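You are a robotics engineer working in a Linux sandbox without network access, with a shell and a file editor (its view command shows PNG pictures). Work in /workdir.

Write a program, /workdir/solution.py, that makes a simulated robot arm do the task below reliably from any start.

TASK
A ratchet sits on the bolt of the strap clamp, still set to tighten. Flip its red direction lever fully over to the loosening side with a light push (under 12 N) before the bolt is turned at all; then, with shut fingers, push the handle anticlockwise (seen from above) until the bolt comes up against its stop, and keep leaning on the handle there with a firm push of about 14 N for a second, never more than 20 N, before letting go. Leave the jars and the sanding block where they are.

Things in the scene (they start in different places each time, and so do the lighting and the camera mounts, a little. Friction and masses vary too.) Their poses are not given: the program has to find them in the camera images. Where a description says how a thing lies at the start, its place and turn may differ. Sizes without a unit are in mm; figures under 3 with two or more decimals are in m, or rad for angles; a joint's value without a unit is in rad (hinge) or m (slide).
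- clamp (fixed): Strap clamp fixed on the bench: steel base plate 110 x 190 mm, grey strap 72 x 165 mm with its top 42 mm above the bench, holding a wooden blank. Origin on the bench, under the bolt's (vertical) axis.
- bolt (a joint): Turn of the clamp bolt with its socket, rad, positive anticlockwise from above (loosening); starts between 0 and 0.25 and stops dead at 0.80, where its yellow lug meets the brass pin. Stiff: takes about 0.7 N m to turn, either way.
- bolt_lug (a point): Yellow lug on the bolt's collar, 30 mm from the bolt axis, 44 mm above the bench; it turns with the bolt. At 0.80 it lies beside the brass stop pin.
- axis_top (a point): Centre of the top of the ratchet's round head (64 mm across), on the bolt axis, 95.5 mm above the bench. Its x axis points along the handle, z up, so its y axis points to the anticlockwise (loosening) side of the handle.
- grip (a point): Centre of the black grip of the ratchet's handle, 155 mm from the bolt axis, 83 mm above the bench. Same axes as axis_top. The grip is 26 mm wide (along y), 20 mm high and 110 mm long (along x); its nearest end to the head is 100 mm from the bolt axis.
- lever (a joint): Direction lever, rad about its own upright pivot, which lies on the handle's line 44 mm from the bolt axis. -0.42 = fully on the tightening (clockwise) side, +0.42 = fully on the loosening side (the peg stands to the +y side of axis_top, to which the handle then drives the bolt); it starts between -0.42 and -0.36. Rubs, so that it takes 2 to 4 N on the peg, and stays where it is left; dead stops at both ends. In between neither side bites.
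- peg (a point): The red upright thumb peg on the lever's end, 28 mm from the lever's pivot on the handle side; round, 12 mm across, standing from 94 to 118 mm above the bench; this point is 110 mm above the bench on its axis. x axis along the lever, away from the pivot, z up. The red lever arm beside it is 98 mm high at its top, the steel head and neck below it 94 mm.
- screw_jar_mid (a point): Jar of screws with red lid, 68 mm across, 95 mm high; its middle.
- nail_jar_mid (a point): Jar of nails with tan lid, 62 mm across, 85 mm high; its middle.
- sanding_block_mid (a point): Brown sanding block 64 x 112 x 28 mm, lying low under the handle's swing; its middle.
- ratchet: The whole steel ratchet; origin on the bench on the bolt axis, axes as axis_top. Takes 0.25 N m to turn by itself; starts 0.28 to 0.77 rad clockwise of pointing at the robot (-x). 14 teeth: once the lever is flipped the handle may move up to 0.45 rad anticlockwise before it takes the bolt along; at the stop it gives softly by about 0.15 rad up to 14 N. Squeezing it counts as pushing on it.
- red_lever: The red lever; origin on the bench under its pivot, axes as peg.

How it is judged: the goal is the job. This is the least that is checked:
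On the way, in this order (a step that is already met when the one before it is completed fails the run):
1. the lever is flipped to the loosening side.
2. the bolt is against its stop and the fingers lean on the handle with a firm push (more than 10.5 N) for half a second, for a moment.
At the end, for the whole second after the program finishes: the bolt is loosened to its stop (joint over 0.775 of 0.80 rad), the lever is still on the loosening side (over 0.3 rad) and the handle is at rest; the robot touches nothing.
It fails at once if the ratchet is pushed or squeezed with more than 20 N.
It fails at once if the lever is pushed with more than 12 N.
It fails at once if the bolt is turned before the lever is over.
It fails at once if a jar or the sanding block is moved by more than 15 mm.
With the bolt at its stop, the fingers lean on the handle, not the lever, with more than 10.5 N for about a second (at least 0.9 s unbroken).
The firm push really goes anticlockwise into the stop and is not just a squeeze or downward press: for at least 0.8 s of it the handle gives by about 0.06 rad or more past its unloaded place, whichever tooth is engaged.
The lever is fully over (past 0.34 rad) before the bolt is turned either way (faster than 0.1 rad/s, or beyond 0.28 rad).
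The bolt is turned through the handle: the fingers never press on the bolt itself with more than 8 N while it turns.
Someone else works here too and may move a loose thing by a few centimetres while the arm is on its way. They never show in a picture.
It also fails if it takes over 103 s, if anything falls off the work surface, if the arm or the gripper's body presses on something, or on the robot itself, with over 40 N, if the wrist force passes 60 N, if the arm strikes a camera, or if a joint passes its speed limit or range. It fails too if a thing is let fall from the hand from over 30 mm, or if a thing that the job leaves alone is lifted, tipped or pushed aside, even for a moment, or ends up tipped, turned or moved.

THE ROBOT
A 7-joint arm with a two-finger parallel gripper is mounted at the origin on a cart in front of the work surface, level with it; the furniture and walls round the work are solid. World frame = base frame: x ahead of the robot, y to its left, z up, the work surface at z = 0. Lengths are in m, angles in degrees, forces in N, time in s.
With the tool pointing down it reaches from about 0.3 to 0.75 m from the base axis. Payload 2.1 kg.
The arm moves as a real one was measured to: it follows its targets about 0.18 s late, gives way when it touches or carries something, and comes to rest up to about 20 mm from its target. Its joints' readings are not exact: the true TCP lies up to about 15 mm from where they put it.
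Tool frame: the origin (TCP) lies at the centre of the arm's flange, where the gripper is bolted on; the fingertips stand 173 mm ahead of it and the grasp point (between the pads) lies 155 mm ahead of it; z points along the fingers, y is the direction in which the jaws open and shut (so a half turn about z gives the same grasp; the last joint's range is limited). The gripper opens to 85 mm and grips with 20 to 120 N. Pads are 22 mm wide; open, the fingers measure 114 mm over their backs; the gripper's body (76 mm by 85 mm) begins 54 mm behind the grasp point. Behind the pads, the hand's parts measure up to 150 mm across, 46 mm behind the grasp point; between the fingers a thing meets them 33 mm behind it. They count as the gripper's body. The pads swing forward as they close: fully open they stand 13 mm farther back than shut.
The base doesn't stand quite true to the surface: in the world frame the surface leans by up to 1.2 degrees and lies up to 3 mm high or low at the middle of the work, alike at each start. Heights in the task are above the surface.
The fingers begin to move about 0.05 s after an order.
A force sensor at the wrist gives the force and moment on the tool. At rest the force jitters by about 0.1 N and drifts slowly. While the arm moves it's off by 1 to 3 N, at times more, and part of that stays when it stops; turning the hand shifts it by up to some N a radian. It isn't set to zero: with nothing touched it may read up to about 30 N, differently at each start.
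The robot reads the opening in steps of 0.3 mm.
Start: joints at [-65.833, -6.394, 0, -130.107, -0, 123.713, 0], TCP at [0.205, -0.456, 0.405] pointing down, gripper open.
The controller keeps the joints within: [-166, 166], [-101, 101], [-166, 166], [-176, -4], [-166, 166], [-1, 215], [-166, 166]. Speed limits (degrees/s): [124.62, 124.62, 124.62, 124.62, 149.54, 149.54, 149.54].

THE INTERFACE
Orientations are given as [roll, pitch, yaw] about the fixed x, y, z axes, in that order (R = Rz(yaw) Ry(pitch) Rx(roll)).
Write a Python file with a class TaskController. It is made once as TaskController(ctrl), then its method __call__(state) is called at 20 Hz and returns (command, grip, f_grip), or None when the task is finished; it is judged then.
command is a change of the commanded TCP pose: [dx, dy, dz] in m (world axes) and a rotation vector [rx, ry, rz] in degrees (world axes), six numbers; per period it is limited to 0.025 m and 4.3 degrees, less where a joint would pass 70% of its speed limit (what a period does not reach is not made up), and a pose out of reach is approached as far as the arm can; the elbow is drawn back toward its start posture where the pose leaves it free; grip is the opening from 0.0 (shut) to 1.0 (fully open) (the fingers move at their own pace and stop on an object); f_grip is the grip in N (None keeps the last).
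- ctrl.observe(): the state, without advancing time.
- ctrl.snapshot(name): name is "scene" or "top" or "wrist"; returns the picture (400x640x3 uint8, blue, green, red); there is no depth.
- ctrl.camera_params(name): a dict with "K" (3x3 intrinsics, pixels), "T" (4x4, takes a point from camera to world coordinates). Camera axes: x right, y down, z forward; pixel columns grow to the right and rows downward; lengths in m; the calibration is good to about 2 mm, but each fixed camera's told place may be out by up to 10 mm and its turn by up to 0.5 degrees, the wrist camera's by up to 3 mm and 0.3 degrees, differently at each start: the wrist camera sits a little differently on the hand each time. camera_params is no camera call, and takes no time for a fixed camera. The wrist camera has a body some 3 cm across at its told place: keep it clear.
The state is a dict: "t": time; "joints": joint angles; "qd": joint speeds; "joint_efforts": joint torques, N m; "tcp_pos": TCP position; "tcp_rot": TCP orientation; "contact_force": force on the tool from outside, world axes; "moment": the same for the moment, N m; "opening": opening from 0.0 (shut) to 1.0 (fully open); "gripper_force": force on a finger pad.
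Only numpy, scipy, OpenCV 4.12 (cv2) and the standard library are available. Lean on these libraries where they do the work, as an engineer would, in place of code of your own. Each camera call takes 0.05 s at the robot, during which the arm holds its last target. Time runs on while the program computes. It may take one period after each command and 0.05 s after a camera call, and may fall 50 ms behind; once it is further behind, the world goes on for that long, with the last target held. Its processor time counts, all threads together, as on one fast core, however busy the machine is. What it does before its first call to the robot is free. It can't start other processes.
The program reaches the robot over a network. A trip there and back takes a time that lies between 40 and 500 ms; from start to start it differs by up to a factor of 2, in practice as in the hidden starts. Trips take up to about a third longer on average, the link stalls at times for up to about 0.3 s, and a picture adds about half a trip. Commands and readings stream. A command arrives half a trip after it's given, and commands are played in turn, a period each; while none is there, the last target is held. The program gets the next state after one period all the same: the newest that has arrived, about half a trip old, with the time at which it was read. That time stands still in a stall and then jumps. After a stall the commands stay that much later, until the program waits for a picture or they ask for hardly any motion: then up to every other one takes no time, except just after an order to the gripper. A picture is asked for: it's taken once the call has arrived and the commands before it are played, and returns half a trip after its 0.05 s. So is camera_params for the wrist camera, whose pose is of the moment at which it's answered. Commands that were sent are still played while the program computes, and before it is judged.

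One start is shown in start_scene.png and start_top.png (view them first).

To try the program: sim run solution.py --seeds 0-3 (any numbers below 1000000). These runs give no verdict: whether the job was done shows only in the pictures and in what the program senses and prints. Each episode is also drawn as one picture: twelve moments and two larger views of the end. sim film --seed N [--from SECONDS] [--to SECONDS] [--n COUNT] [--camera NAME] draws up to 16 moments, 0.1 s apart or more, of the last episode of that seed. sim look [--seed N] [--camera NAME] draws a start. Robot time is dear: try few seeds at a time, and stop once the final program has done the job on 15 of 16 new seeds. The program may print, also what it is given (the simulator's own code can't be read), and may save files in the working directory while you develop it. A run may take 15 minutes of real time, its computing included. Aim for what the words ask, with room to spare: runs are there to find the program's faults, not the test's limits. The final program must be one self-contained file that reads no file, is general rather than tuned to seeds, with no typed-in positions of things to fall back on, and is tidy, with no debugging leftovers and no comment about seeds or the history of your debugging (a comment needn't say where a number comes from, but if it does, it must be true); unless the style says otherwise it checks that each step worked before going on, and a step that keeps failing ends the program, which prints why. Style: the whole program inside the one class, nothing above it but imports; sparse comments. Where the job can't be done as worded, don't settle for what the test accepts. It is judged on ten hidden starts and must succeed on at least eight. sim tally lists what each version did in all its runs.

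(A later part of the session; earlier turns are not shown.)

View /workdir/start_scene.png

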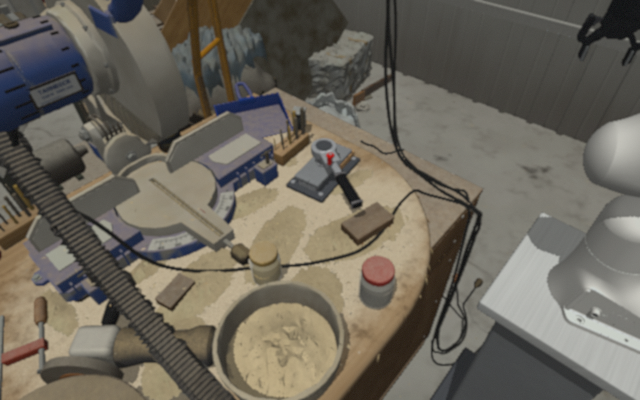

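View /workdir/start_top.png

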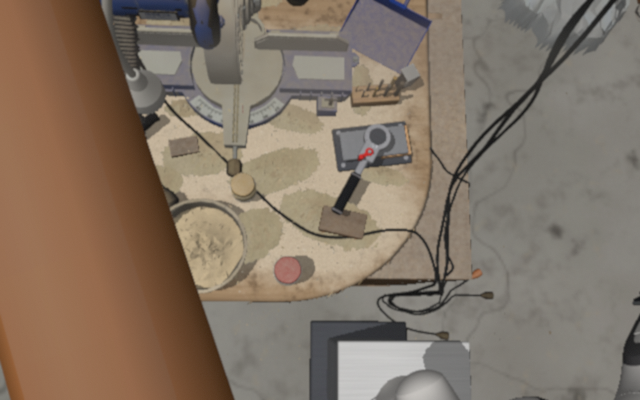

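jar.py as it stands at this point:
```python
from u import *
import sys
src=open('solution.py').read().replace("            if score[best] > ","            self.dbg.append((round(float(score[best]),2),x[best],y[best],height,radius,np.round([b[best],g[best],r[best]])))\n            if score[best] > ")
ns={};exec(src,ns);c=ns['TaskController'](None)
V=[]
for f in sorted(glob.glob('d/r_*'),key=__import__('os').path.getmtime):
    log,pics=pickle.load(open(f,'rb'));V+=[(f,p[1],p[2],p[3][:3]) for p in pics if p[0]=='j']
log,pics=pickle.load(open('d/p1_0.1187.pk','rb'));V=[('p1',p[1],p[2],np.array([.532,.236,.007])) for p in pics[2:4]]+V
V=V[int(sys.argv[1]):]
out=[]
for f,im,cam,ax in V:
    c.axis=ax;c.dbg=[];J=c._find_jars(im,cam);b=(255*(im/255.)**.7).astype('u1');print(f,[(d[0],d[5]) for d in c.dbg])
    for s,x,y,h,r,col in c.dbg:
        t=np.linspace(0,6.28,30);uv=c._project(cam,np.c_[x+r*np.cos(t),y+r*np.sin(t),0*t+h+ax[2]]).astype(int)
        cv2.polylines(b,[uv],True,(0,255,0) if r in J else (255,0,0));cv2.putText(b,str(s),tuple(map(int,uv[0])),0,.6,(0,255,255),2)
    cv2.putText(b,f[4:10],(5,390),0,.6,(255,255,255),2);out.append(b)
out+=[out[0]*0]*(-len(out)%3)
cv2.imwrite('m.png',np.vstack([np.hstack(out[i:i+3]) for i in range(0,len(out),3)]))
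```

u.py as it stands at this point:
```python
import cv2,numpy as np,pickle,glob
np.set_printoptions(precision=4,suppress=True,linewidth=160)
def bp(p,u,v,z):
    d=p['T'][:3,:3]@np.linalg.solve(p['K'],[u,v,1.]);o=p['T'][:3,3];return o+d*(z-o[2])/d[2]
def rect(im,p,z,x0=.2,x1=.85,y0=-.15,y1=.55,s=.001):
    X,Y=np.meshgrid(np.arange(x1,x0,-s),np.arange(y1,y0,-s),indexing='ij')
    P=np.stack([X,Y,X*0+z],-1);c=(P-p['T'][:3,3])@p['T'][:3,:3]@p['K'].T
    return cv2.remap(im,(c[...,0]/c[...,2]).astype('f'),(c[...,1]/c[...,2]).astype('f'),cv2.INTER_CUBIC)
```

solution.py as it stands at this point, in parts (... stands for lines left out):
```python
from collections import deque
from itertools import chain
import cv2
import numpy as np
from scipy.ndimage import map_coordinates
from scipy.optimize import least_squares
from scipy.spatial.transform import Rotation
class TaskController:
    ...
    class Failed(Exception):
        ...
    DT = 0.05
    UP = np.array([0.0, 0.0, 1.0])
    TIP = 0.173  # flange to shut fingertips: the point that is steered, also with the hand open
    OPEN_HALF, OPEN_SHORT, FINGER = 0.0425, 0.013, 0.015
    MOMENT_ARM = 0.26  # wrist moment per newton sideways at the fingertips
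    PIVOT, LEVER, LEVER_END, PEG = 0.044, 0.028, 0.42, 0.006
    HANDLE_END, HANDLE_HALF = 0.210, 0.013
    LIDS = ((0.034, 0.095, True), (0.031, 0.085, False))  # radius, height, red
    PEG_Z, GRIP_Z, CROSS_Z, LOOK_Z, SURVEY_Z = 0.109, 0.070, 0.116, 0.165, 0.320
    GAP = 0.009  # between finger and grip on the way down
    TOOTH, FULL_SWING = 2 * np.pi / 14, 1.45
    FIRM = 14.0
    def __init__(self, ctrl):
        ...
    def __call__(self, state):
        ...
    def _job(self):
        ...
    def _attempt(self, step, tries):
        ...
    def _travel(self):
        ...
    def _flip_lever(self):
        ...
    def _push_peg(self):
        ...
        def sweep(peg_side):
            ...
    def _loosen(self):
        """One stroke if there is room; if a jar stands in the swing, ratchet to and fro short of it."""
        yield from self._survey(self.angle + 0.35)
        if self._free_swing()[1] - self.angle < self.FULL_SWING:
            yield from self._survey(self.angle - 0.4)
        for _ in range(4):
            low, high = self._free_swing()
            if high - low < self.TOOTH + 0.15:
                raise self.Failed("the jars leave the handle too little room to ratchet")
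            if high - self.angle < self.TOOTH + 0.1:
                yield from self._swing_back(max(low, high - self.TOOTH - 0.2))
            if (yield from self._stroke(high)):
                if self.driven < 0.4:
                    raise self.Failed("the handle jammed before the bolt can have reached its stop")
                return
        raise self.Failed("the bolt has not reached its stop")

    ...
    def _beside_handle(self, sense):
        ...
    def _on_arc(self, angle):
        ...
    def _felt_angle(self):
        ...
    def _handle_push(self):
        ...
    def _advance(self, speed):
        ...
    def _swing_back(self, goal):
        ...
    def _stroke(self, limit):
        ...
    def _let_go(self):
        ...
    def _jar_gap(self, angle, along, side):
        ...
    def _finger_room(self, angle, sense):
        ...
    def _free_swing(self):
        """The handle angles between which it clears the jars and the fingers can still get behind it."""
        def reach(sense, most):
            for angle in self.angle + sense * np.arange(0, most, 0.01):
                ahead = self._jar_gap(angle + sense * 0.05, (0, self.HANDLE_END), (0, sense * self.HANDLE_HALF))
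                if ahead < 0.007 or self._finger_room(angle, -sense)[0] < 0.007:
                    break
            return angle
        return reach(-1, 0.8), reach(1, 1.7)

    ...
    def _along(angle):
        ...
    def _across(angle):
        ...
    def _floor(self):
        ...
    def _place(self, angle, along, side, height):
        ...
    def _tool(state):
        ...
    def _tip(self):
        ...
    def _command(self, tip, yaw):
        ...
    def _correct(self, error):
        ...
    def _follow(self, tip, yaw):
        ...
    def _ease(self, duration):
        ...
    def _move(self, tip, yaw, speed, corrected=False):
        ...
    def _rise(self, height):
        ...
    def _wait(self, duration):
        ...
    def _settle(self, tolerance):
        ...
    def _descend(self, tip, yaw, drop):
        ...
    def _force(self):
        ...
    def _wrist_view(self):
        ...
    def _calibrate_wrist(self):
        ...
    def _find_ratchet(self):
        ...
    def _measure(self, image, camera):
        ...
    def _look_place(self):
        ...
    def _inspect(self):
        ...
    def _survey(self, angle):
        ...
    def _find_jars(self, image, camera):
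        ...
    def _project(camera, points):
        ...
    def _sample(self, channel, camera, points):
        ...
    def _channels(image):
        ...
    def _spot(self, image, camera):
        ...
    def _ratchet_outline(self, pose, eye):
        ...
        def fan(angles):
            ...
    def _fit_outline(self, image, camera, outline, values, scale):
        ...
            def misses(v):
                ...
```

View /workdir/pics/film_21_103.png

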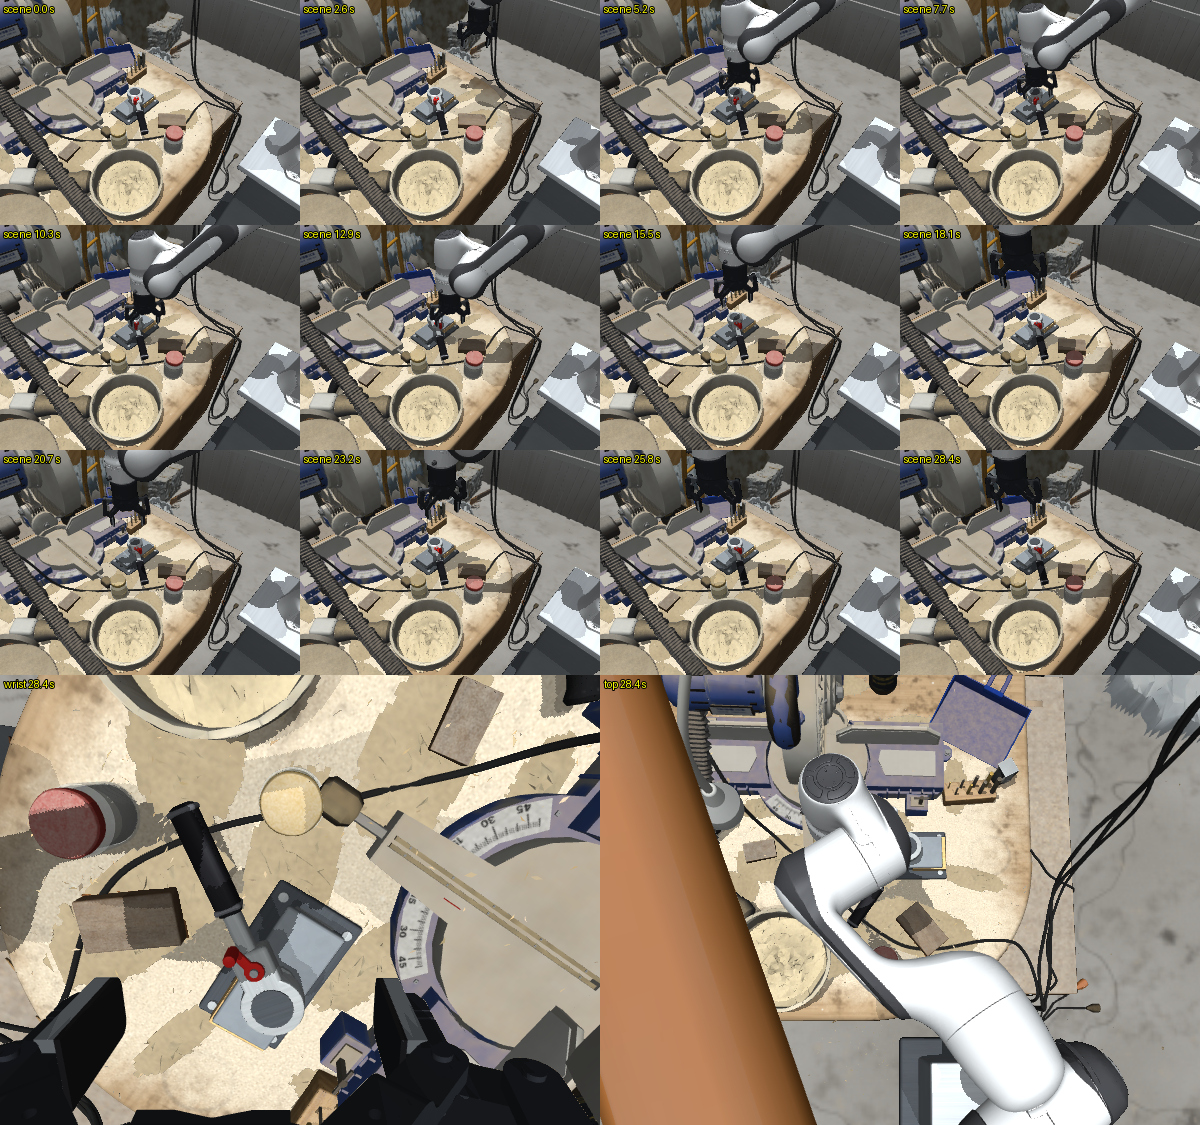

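```bash
cd /workdir; cat solution.py wrap.py > dev.py; sim run dev.py --seeds 103; python3 jar.py -10
```

View /workdir/m.png

```text
seed 103: ran (28.71 s, 0.64 s of it while the program computed)
  peaks (forces smoothed over 0.04 s; joint_speed as a share of its limit): {'wrist_N': 3.66, 'joint_speed': 0.44}
  printed:
    tag 0.0867
    4.0 measure [ 0.6163  0.2129  0.0084  2.5231 -0.4019]
    14.5 measure [0.6163 0.2136 0.0095 2.5238 0.4137]
    16.7 jars [(0.248, 0.41, 0.034), (0.192, -0.47, 0.031)]
      swing [2.3738 2.7538] at 2.524
    18.7 jars [(0.247, 0.4, 0.034), (0.193, -0.47, 0.031)]
      swing [2.3638 2.7338] at 2.524
    Trying again: the jars leave the handle too little room to ratchet
    21.9 measure [0.616  0.2134 0.0095 2.5234 0.4104]
    24.0 jars [(0.248, 0.41, 0.034), (0.191, -0.47, 0.031)]
      swing [2.3634 2.7534] at 2.523
    26.0 jars [(0.247, 0.4, 0.034), (0.193, -0.47, 0.031)]
      swing [2.3634 2.7334] at 2.523
    Giving up: the jars leave the handle too little room to ratchet
seed 103 drawn, picture: /workdir/pics/film_22_103.png
1 run
d/r_0.0946.pk [(0.93, array([ 83.,  95., 142.], dtype=float32)), (0.71, array([ 93., 126., 145.], dtype=float32))]
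d/r_0.0946.pk [(0.93, array([ 82.,  93., 140.], dtype=float32)), (0.73, array([ 76., 103., 119.], dtype=float32))]
d/r_0.0899.pk [(0.89, array([60., 66., 98.], dtype=float32)), (0.41, array([29., 35., 40.], dtype=float32))]
d/r_0.0899.pk [(0.92, array([34., 38., 56.], dtype=float32)), (0.85, array([ 86., 115., 131.], dtype=float32))]
d/r_0.1101.pk [(0.92, array([ 71.,  79., 118.], dtype=float32)), (0.76, array([ 79., 106., 121.], dtype=float32))]
d/r_0.1101.pk [(0.91, array([ 76.,  85., 127.], dtype=float32)), (0.83, array([ 88., 117., 134.], dtype=float32))]
d/r_0.0867.pk [(0.7, array([59., 65., 89.], dtype=float32)), (0.85, array([ 93., 121., 132.], dtype=float32))]
d/r_0.0867.pk [(0.91, array([48., 54., 71.], dtype=float32)), (0.81, array([120., 155., 168.], dtype=float32))]
d/r_0.0867.pk [(0.72, array([59., 66., 90.], dtype=float32)), (0.85, array([ 93., 120., 131.], dtype=float32))]
d/r_0.0867.pk [(0.9, array([48., 53., 70.], dtype=float32)), (0.79, array([120., 155., 169.], dtype=float32))]
```

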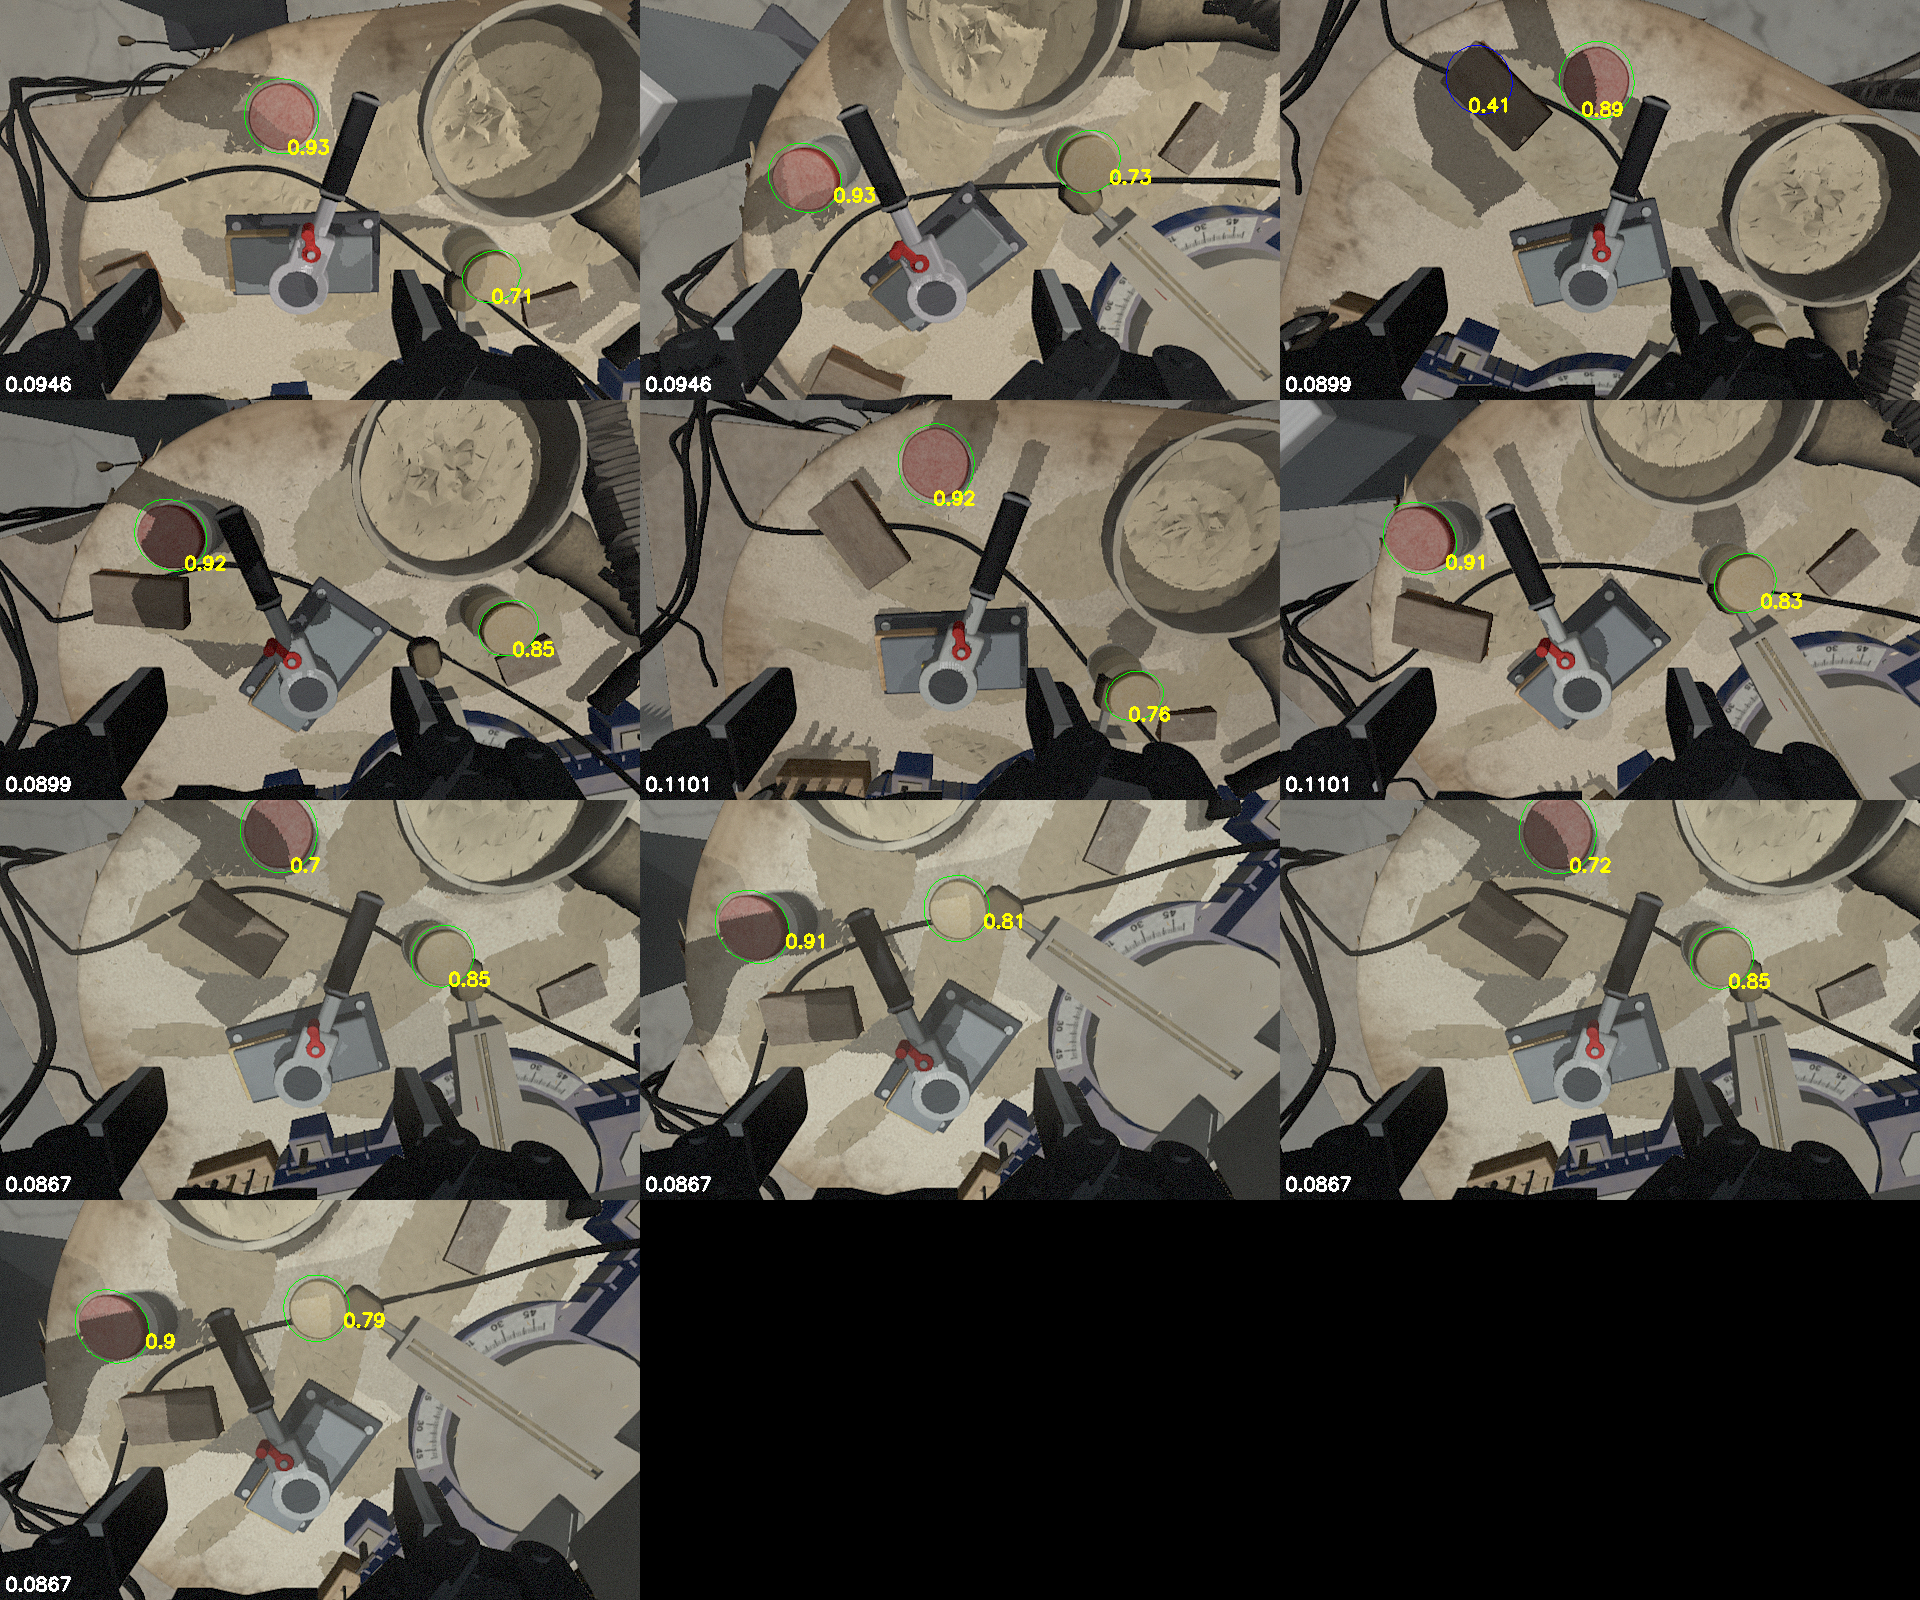

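```bash
cd /workdir; python3 - <<'E'
s=open('solution.py').read()
def rep(a,b):
    global s
    assert s.count(a)==1,a; s=s.replace(a,b)
rep('''        """The handle angles between which it clears the jars and the fingers can still get behind it."""
        def reach(sense, most):''','''        """The handle angles between which it clears the jars and the fingers can still get behind it.

        The clearance asked for shrinks only if there is otherwise no room to ratchet.
        """
        def reach(sense, most, clearance):''')
rep('''                if ahead < 0.007 or self._finger_room(angle, -sense)[0] < 0.007:
''','''                if min(ahead, self._finger_room(angle, -sense)[0]) < clearance:
''')
rep('''        return reach(-1, 0.8), reach(1, 1.7)
''','''
        for clearance in (0.006, 0.003, 0.001):
            low, high = reach(-1, 0.8, clearance), reach(1, 1.7, clearance)
            if high - low >= self.TOOTH + 0.15:
                return low, high
        raise self.Failed("the jars leave the handle too little room to ratchet")
''')
rep('''            if high - low < self.TOOTH + 0.15:
                raise self.Failed("the jars leave the handle too little room to ratchet")
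''','')
open('solution.py','w').write(s)
E
cat solution.py wrap.py > dev.py; sim run dev.py --seeds 103,23; python3 -c "
from u import *
r=[]
for t in ('0.0867','0.0946'):
    log,pics=pickle.load(open(f'd/r_{t}.pk','rb'));a=pics[0][1];b=pics[-1][1]
    g=lambda i:cv2.cvtColor(i,cv2.COLOR_BGR2GRAY)
    r.append(cv2.resize(np.hstack([a[160:330,220:440],b[160:330,220:440],np.dstack([g(a),g(b),g(a)])[160:330,220:440]]),None,fx=2.4,fy=2.4))
cv2.imwrite('m.png',np.vstack(r))"
```

View /workdir/m.png

```text
seed 103: ran (39.44 s, 0.53 s of it while the program computed)
  peaks (forces smoothed over 0.04 s; joint_speed as a share of its limit): {'wrist_N': 14.19, 'joint_speed': 0.3}
  printed:
    tag 0.0867
    4.0 measure [ 0.6163  0.2129  0.0084  2.5231 -0.4019]
    14.5 measure [0.6163 0.2136 0.0095 2.5238 0.4137]
    16.7 jars [(0.248, 0.41, 0.034), (0.192, -0.47, 0.031)]
      swing [2.3438 4.2138] at 2.524
      swing [2.3438 4.2138] at 2.524
    33.1 let go: push 13.8 felt 3.480 driven 0.71 r 0.128
       free at 3.381
    36.9 measure [0.6156 0.213  0.0093 3.3562 0.4285]
    Done: lever at 0.43 rad, bolt on its stop after 0.71 rad under load.
seed 23: ran (69.43 s, 0.5 s of it while the program computed)
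  peaks (forces smoothed over 0.04 s; joint_speed as a share of its limit): {'wrist_N': 15.38, 'joint_speed': 0.44}
  printed:
    tag 0.0946
    4.3 measure [ 0.5203  0.2317  0.0081  2.6131 -0.4068]
    16.3 measure [0.5203 0.2324 0.0077 2.6135 0.4379]
    18.6 jars [(0.175, 0.48, 0.034), (0.204, -1.14, 0.031)]
      swing [1.8235 2.6235] at 2.613
    20.6 jars [(0.175, 0.47, 0.034), (0.204, -1.13, 0.031)]
      swing [1.8235 2.6135] at 2.613
    28.4 let go: push 2.3 felt 1.998 driven 0.00 r 0.116
       free at 1.968
    38.0 let go: push 6.7 felt 2.601 driven 0.42 r 0.140
       free at 2.590
      swing [1.8003 2.6103] at 2.590
    51.0 let go: push 1.2 felt 1.977 driven 0.42 r 0.197
       free at 1.946
    62.4 let go: push 13.8 felt 2.492 driven 0.77 r 0.140
       free at 2.382
    66.7 measure [0.5202 0.2329 0.0082 2.3615 0.4349]
    Done: lever at 0.43 rad, bolt on its stop after 0.77 rad under load.
seed 23 drawn, picture: /workdir/pics/film_24_23.png
seed 103 drawn, picture: /workdir/pics/film_24_103.png
2 run
```

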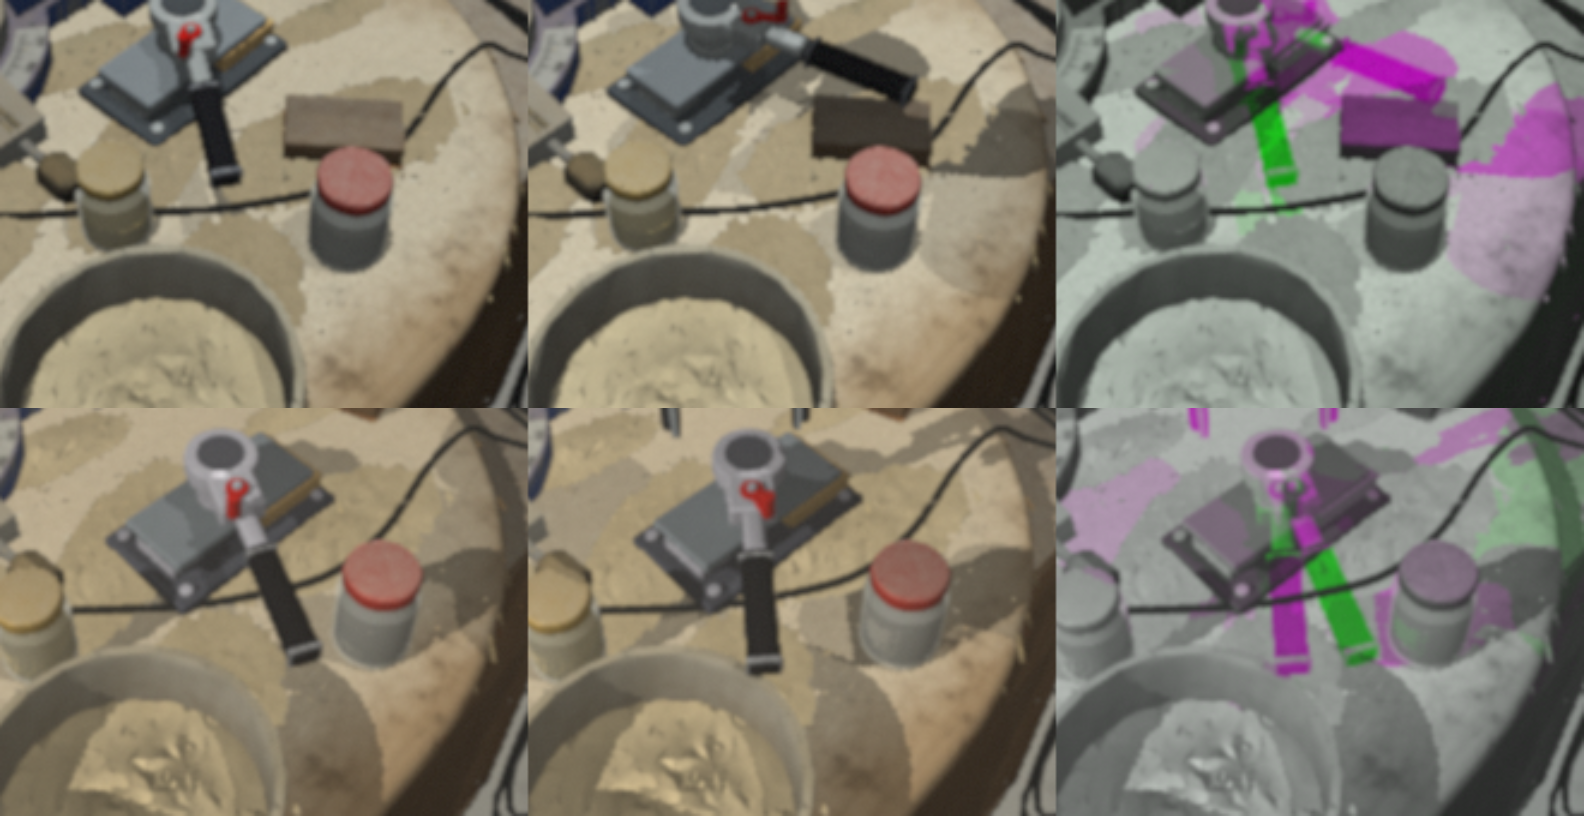

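```bash
cd /workdir; sim run solution.py --seeds 200-207 | grep -v -e printed -e drawn | sed 's/(forces.*limit)//'
```

```text
seed 200: ran (37.98 s, 0.54 s of it while the program computed)
  peaks : {'wrist_N': 15.37, 'joint_speed': 0.27}
    Done: lever at 0.43 rad, bolt on its stop after 0.82 rad under load.
seed 201: ran (35.46 s, 0.48 s of it while the program computed)
  peaks : {'wrist_N': 14.39, 'joint_speed': 0.27}
    Done: lever at 0.43 rad, bolt on its stop after 0.75 rad under load.
seed 202: ran (43.43 s, 0.41 s of it while the program computed)
  peaks : {'wrist_N': 14.6, 'joint_speed': 0.28}
    Done: lever at 0.43 rad, bolt on its stop after 0.88 rad under load.
seed 203: ran (40.21 s, 0.45 s of it while the program computed)
  peaks : {'wrist_N': 14.5, 'joint_speed': 0.28}
    Done: lever at 0.43 rad, bolt on its stop after 0.88 rad under load.
seed 204: ran (25.69 s, 0.45 s of it while the program computed)
  peaks : {'wrist_N': 3.84, 'joint_speed': 0.32}
    Trying again: the jars leave the handle too little room to ratchet
    Giving up: the jars leave the handle too little room to ratchet
seed 205: ran (37.48 s, 0.49 s of it while the program computed)
  peaks : {'wrist_N': 14.22, 'joint_speed': 0.28}
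    Done: lever at 0.42 rad, bolt on its stop after 0.83 rad under load.
seed 206: ran (40.13 s, 0.42 s of it while the program computed)
  peaks : {'wrist_N': 14.19, 'joint_speed': 0.28}
    Done: lever at 0.42 rad, bolt on its stop after 0.84 rad under load.
seed 207: ran (37.23 s, 0.49 s of it while the program computed)
  peaks : {'wrist_N': 14.25, 'joint_speed': 0.27}
    Done: lever at 0.43 rad, bolt on its stop after 0.75 rad under load.
8 run
```

```bash
cd /workdir; sim run dev.py --seeds 204; python3 jar.py -2; ls pics/*204*
```

View /workdir/m.png

```text
seed 204: ran (25.97 s, 0.5 s of it while the program computed)
  peaks (forces smoothed over 0.04 s; joint_speed as a share of its limit): {'wrist_N': 3.84, 'joint_speed': 0.31}
  printed:
    tag 0.1011
    4.3 measure [ 0.6211  0.226   0.0081  2.3941 -0.415 ]
    15.3 measure [0.6212 0.2265 0.0093 2.3971 0.4197]
    17.6 jars [(0.238, 0.44, 0.034), (0.197, -0.45, 0.031)]
    Trying again: the jars leave the handle too little room to ratchet
    20.7 measure [0.6209 0.2261 0.0087 2.3964 0.421 ]
    23.0 jars [(0.238, 0.44, 0.034), (0.198, -0.46, 0.031)]
    Giving up: the jars leave the handle too little room to ratchet
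seed 204 drawn, picture: /workdir/pics/film_33_204.png
1 run
d/r_0.1011.pk [(0.94, array([ 86.,  93., 133.], dtype=float32)), (0.84, array([ 97., 125., 137.], dtype=float32))]
d/r_0.1011.pk [(0.94, array([ 86.,  93., 132.], dtype=float32)), (0.84, array([ 96., 124., 137.], dtype=float32))]
pics/film_32_204.png
pics/film_33_204.png
```

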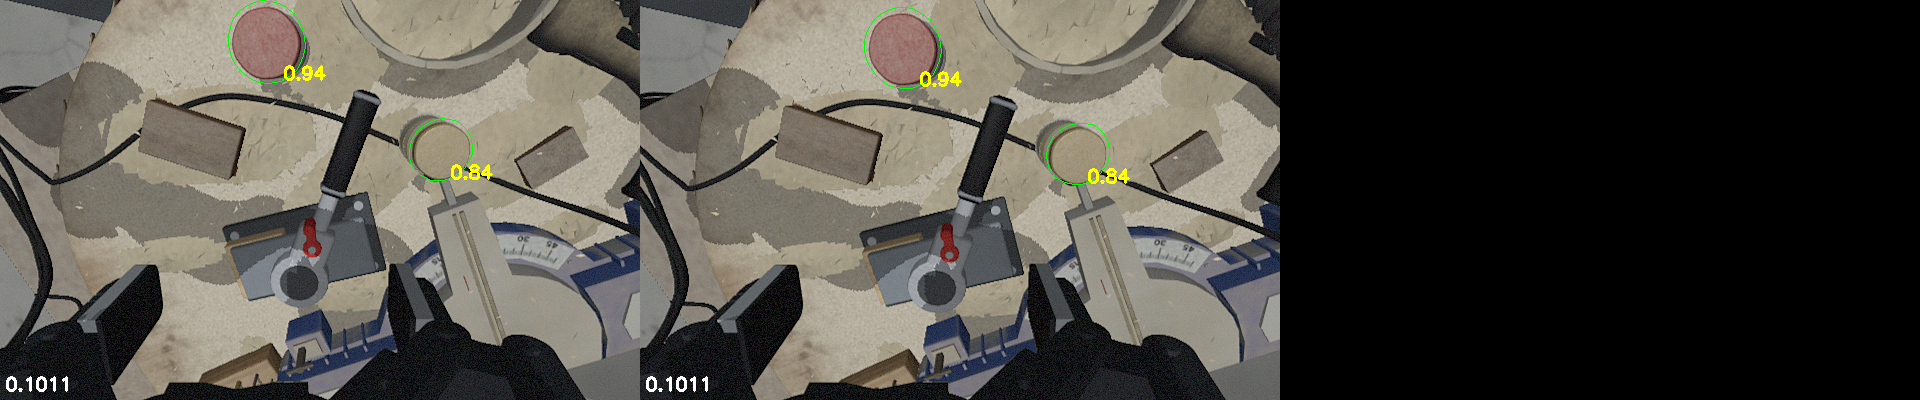

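```bash
cd /workdir; sim run solution.py --seeds 208-215 | grep -v -e printed -e drawn | sed 's/(forces.*limit)//'; ls pics | grep -E '_2[01][0-9]\.png'
```

```text
seed 208: ran (83.33 s, 0.48 s of it while the program computed)
  peaks : {'wrist_N': 14.57, 'joint_speed': 0.47}
    Done: lever at 0.44 rad, bolt on its stop after 0.86 rad under load.
seed 209: ran (66.28 s, 0.53 s of it while the program computed)
  peaks : {'wrist_N': 15.36, 'joint_speed': 0.47}
    Done: lever at 0.45 rad, bolt on its stop after 0.89 rad under load.
seed 210: ran (40.95 s, 0.46 s of it while the program computed)
  peaks : {'wrist_N': 14.4, 'joint_speed': 0.27}
    Done: lever at 0.43 rad, bolt on its stop after 0.95 rad under load.
seed 211: ran (43.9 s, 0.47 s of it while the program computed)
  peaks : {'wrist_N': 14.62, 'joint_speed': 0.33}
    Done: lever at 0.42 rad, bolt on its stop after 0.88 rad under load.
seed 212: ran (38.76 s, 0.42 s of it while the program computed)
  peaks : {'wrist_N': 14.31, 'joint_speed': 0.26}
    Done: lever at 0.43 rad, bolt on its stop after 0.91 rad under load.
seed 213: ran (40.81 s, 0.51 s of it while the program computed)
  peaks : {'wrist_N': 14.7, 'joint_speed': 0.31}
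    Done: lever at 0.42 rad, bolt on its stop after 0.87 rad under load.
seed 214: ran (41.39 s, 0.5 s of it while the program computed)
  peaks : {'wrist_N': 14.93, 'joint_speed': 0.3}
    Done: lever at 0.42 rad, bolt on its stop after 0.85 rad under load.
seed 215: ran (37.53 s, 0.45 s of it while the program computed)
  peaks : {'wrist_N': 14.8, 'joint_speed': 0.26}
    Done: lever at 0.43 rad, bolt on its stop after 0.82 rad under load.
8 run
film_32_200.png
film_32_201.png
film_32_202.png
film_32_203.png
film_32_204.png
film_32_205.png
film_32_206.png
film_32_207.png
film_33_204.png
film_41_208.png
film_41_209.png
film_41_210.png
film_41_211.png
film_41_212.png
film_41_213.png
film_41_214.png
film_41_215.png
```

```bash
cd /workdir; mkdir -p chk; for s in $(seq 200 215); do f=$(sim film --seed $s --from 0 --to 200 --n 2 --camera scene | awk '{print $2}'); cp $f chk/$s.png; done; python3 -c "
import cv2,numpy as np
r=[]
for s in range(200,216):
    im=cv2.imread(f'chk/{s}.png');w=im.shape[1]//2;a,b=im[:,:w],im[:,w:]
    g=lambda i:cv2.cvtColor(i,cv2.COLOR_BGR2GRAY)
    o=cv2.resize(np.dstack([g(a),g(b),g(a)])[130:360,170:460],None,fx=1.6,fy=1.6);cv2.putText(o,str(s),(5,20),0,.7,(0,255,255),2);r.append(o)
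cv2.imwrite('m.png',np.vstack([np.hstack(r[i:i+4]) for i in range(0,16,4)]))"; sim tally | tail -30
```

View /workdir/m.png

View /workdir/pics/film_41_208.png

```text
version 1, probe0.py: 2 runs, on seeds 0-1; peak wrist force 0 N, highest fall 0 mm, largest shift of a thing to be left alone 0 mm
version 2, probe1.py: 2 runs, on seeds 0-1; peak wrist force 2 N, highest fall 0 mm, largest shift of a thing to be left alone 0 mm
version 3, dev.py: 1 runs, on seeds 0; peak wrist force 27 N, highest fall 0 mm, largest shift of a thing to be left alone 0 mm
version 4, dev.py: 2 runs, on seeds 2-3; peak wrist force 15 N, highest fall 0 mm, largest shift of a thing to be left alone 0 mm
version 5, dev.py: 2 runs, on seeds 1,8; peak wrist force 15 N, highest fall 0 mm, largest shift of a thing to be left alone 0 mm
version 6, dev.py: 4 runs, on seeds 14,23,35,44; peak wrist force 15 N, highest fall 0 mm, largest shift of a thing to be left alone 0 mm
version 7, solution.py: 8 runs, on seeds 100-107; peak wrist force 15 N, highest fall 0 mm, largest shift of a thing to be left alone 0 mm
version 8, dev.py: 1 runs, on seeds 103; peak wrist force 4 N, highest fall 0 mm, largest shift of a thing to be left alone 0 mm
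version 9, dev.py: 3 runs, on seeds 23,103,204; peak wrist force 15 N, highest fall 0 mm, largest shift of a thing to be left alone 0 mm
version 10, solution.py as it stands: 16 runs, on seeds 200-215; peak wrist force 15 N, highest fall 0 mm, largest shift of a thing to be left alone 0 mm
```

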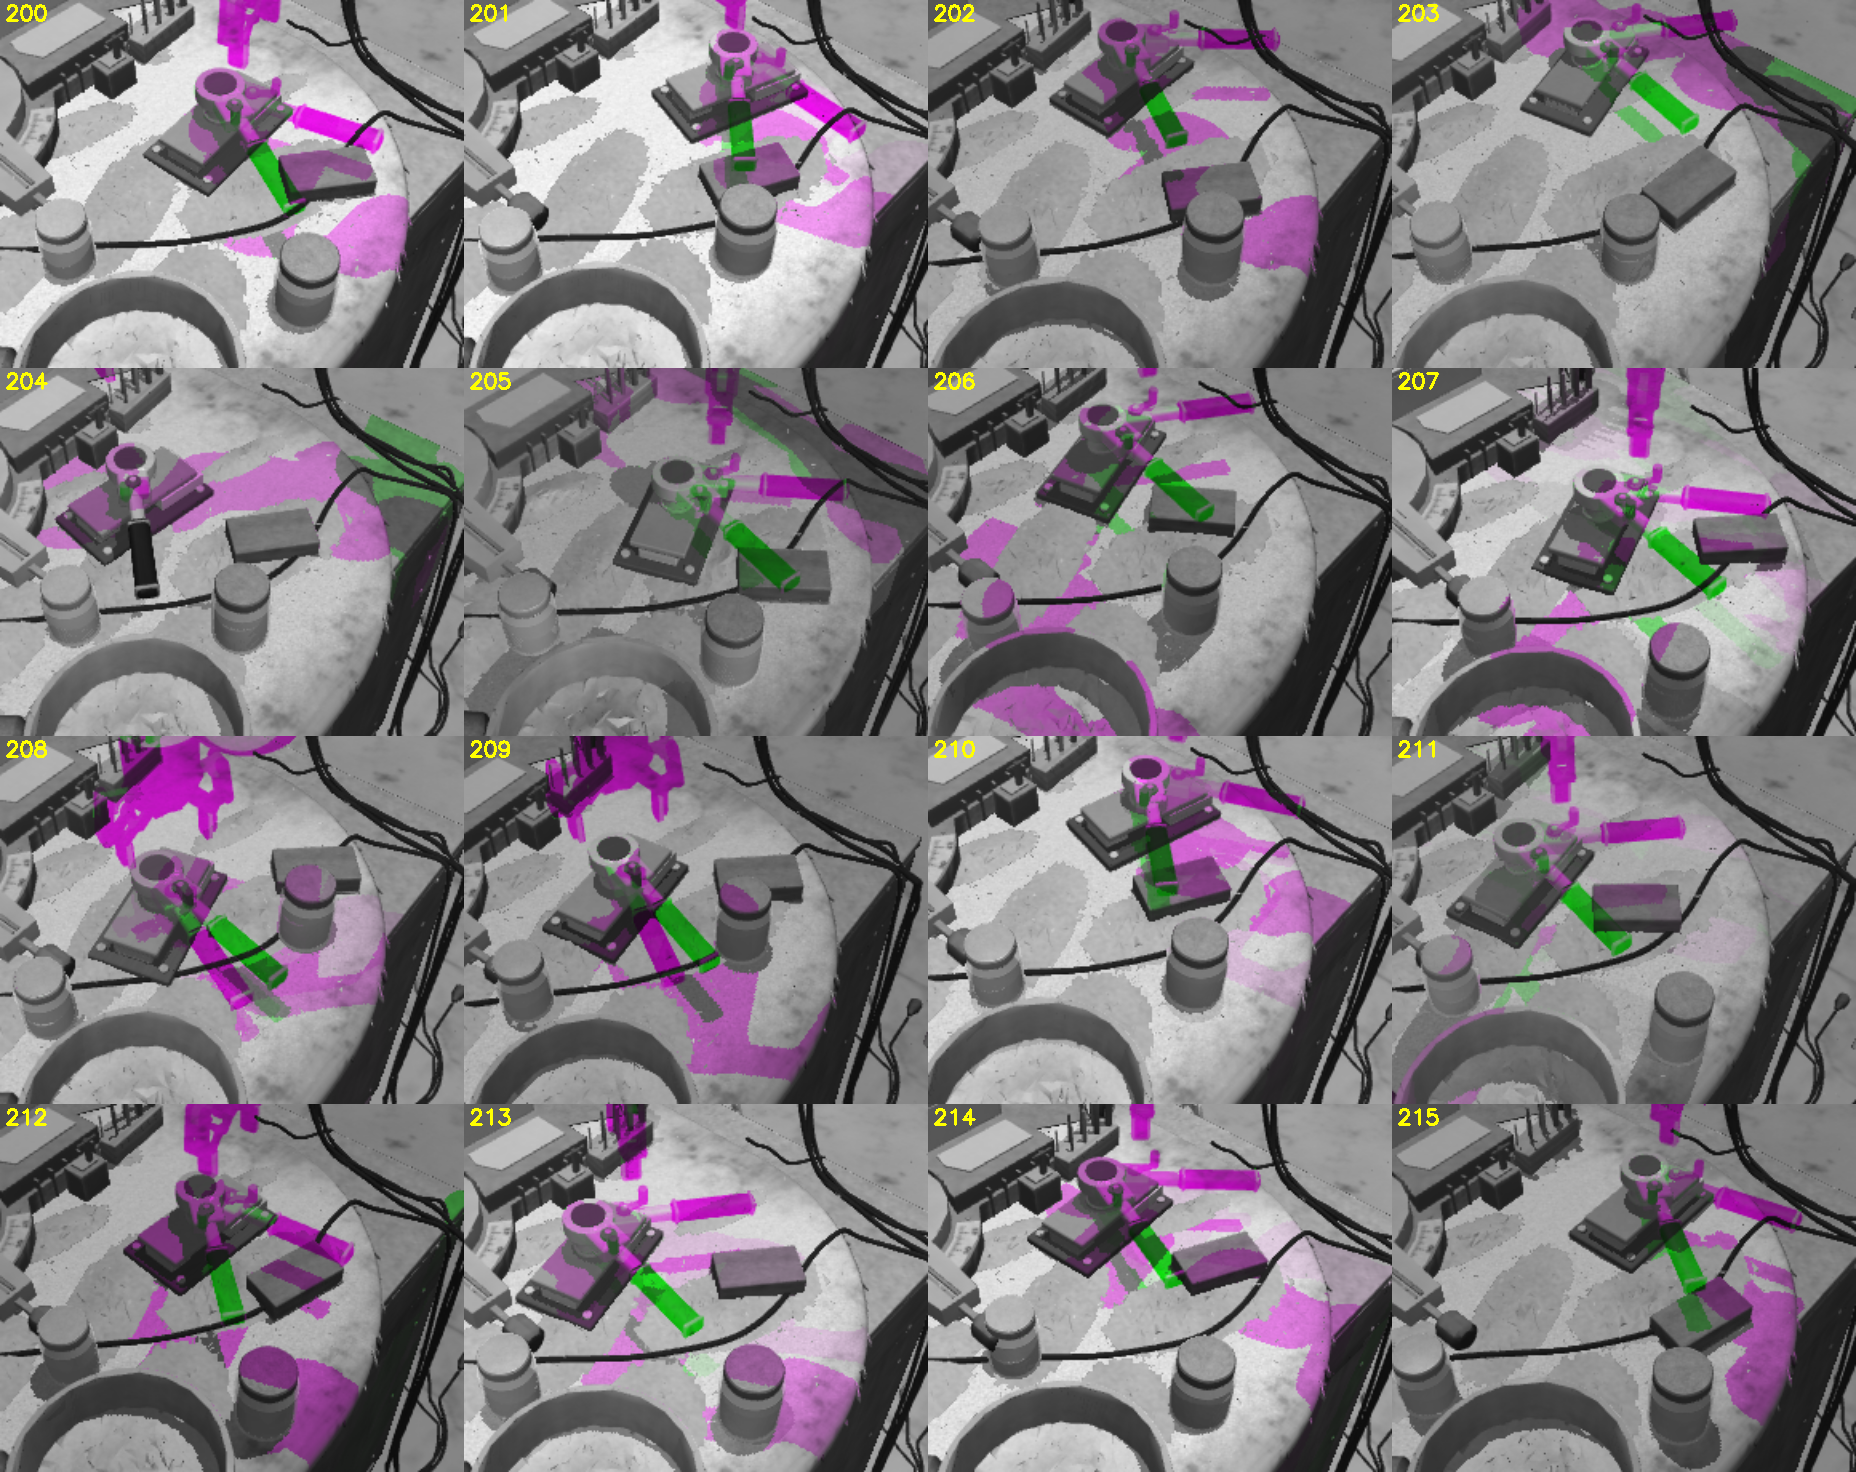

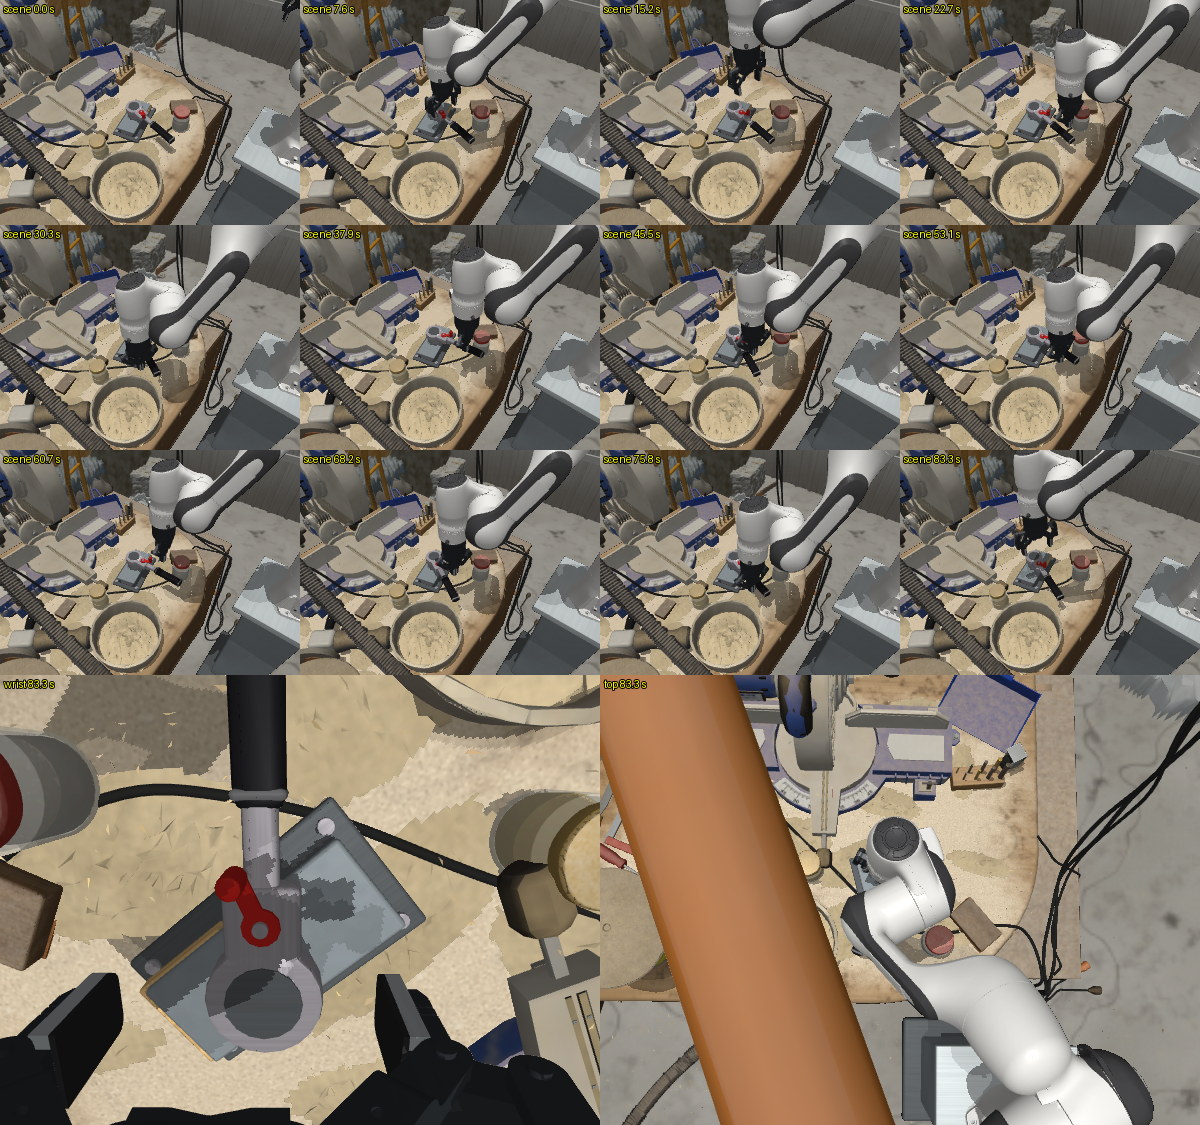

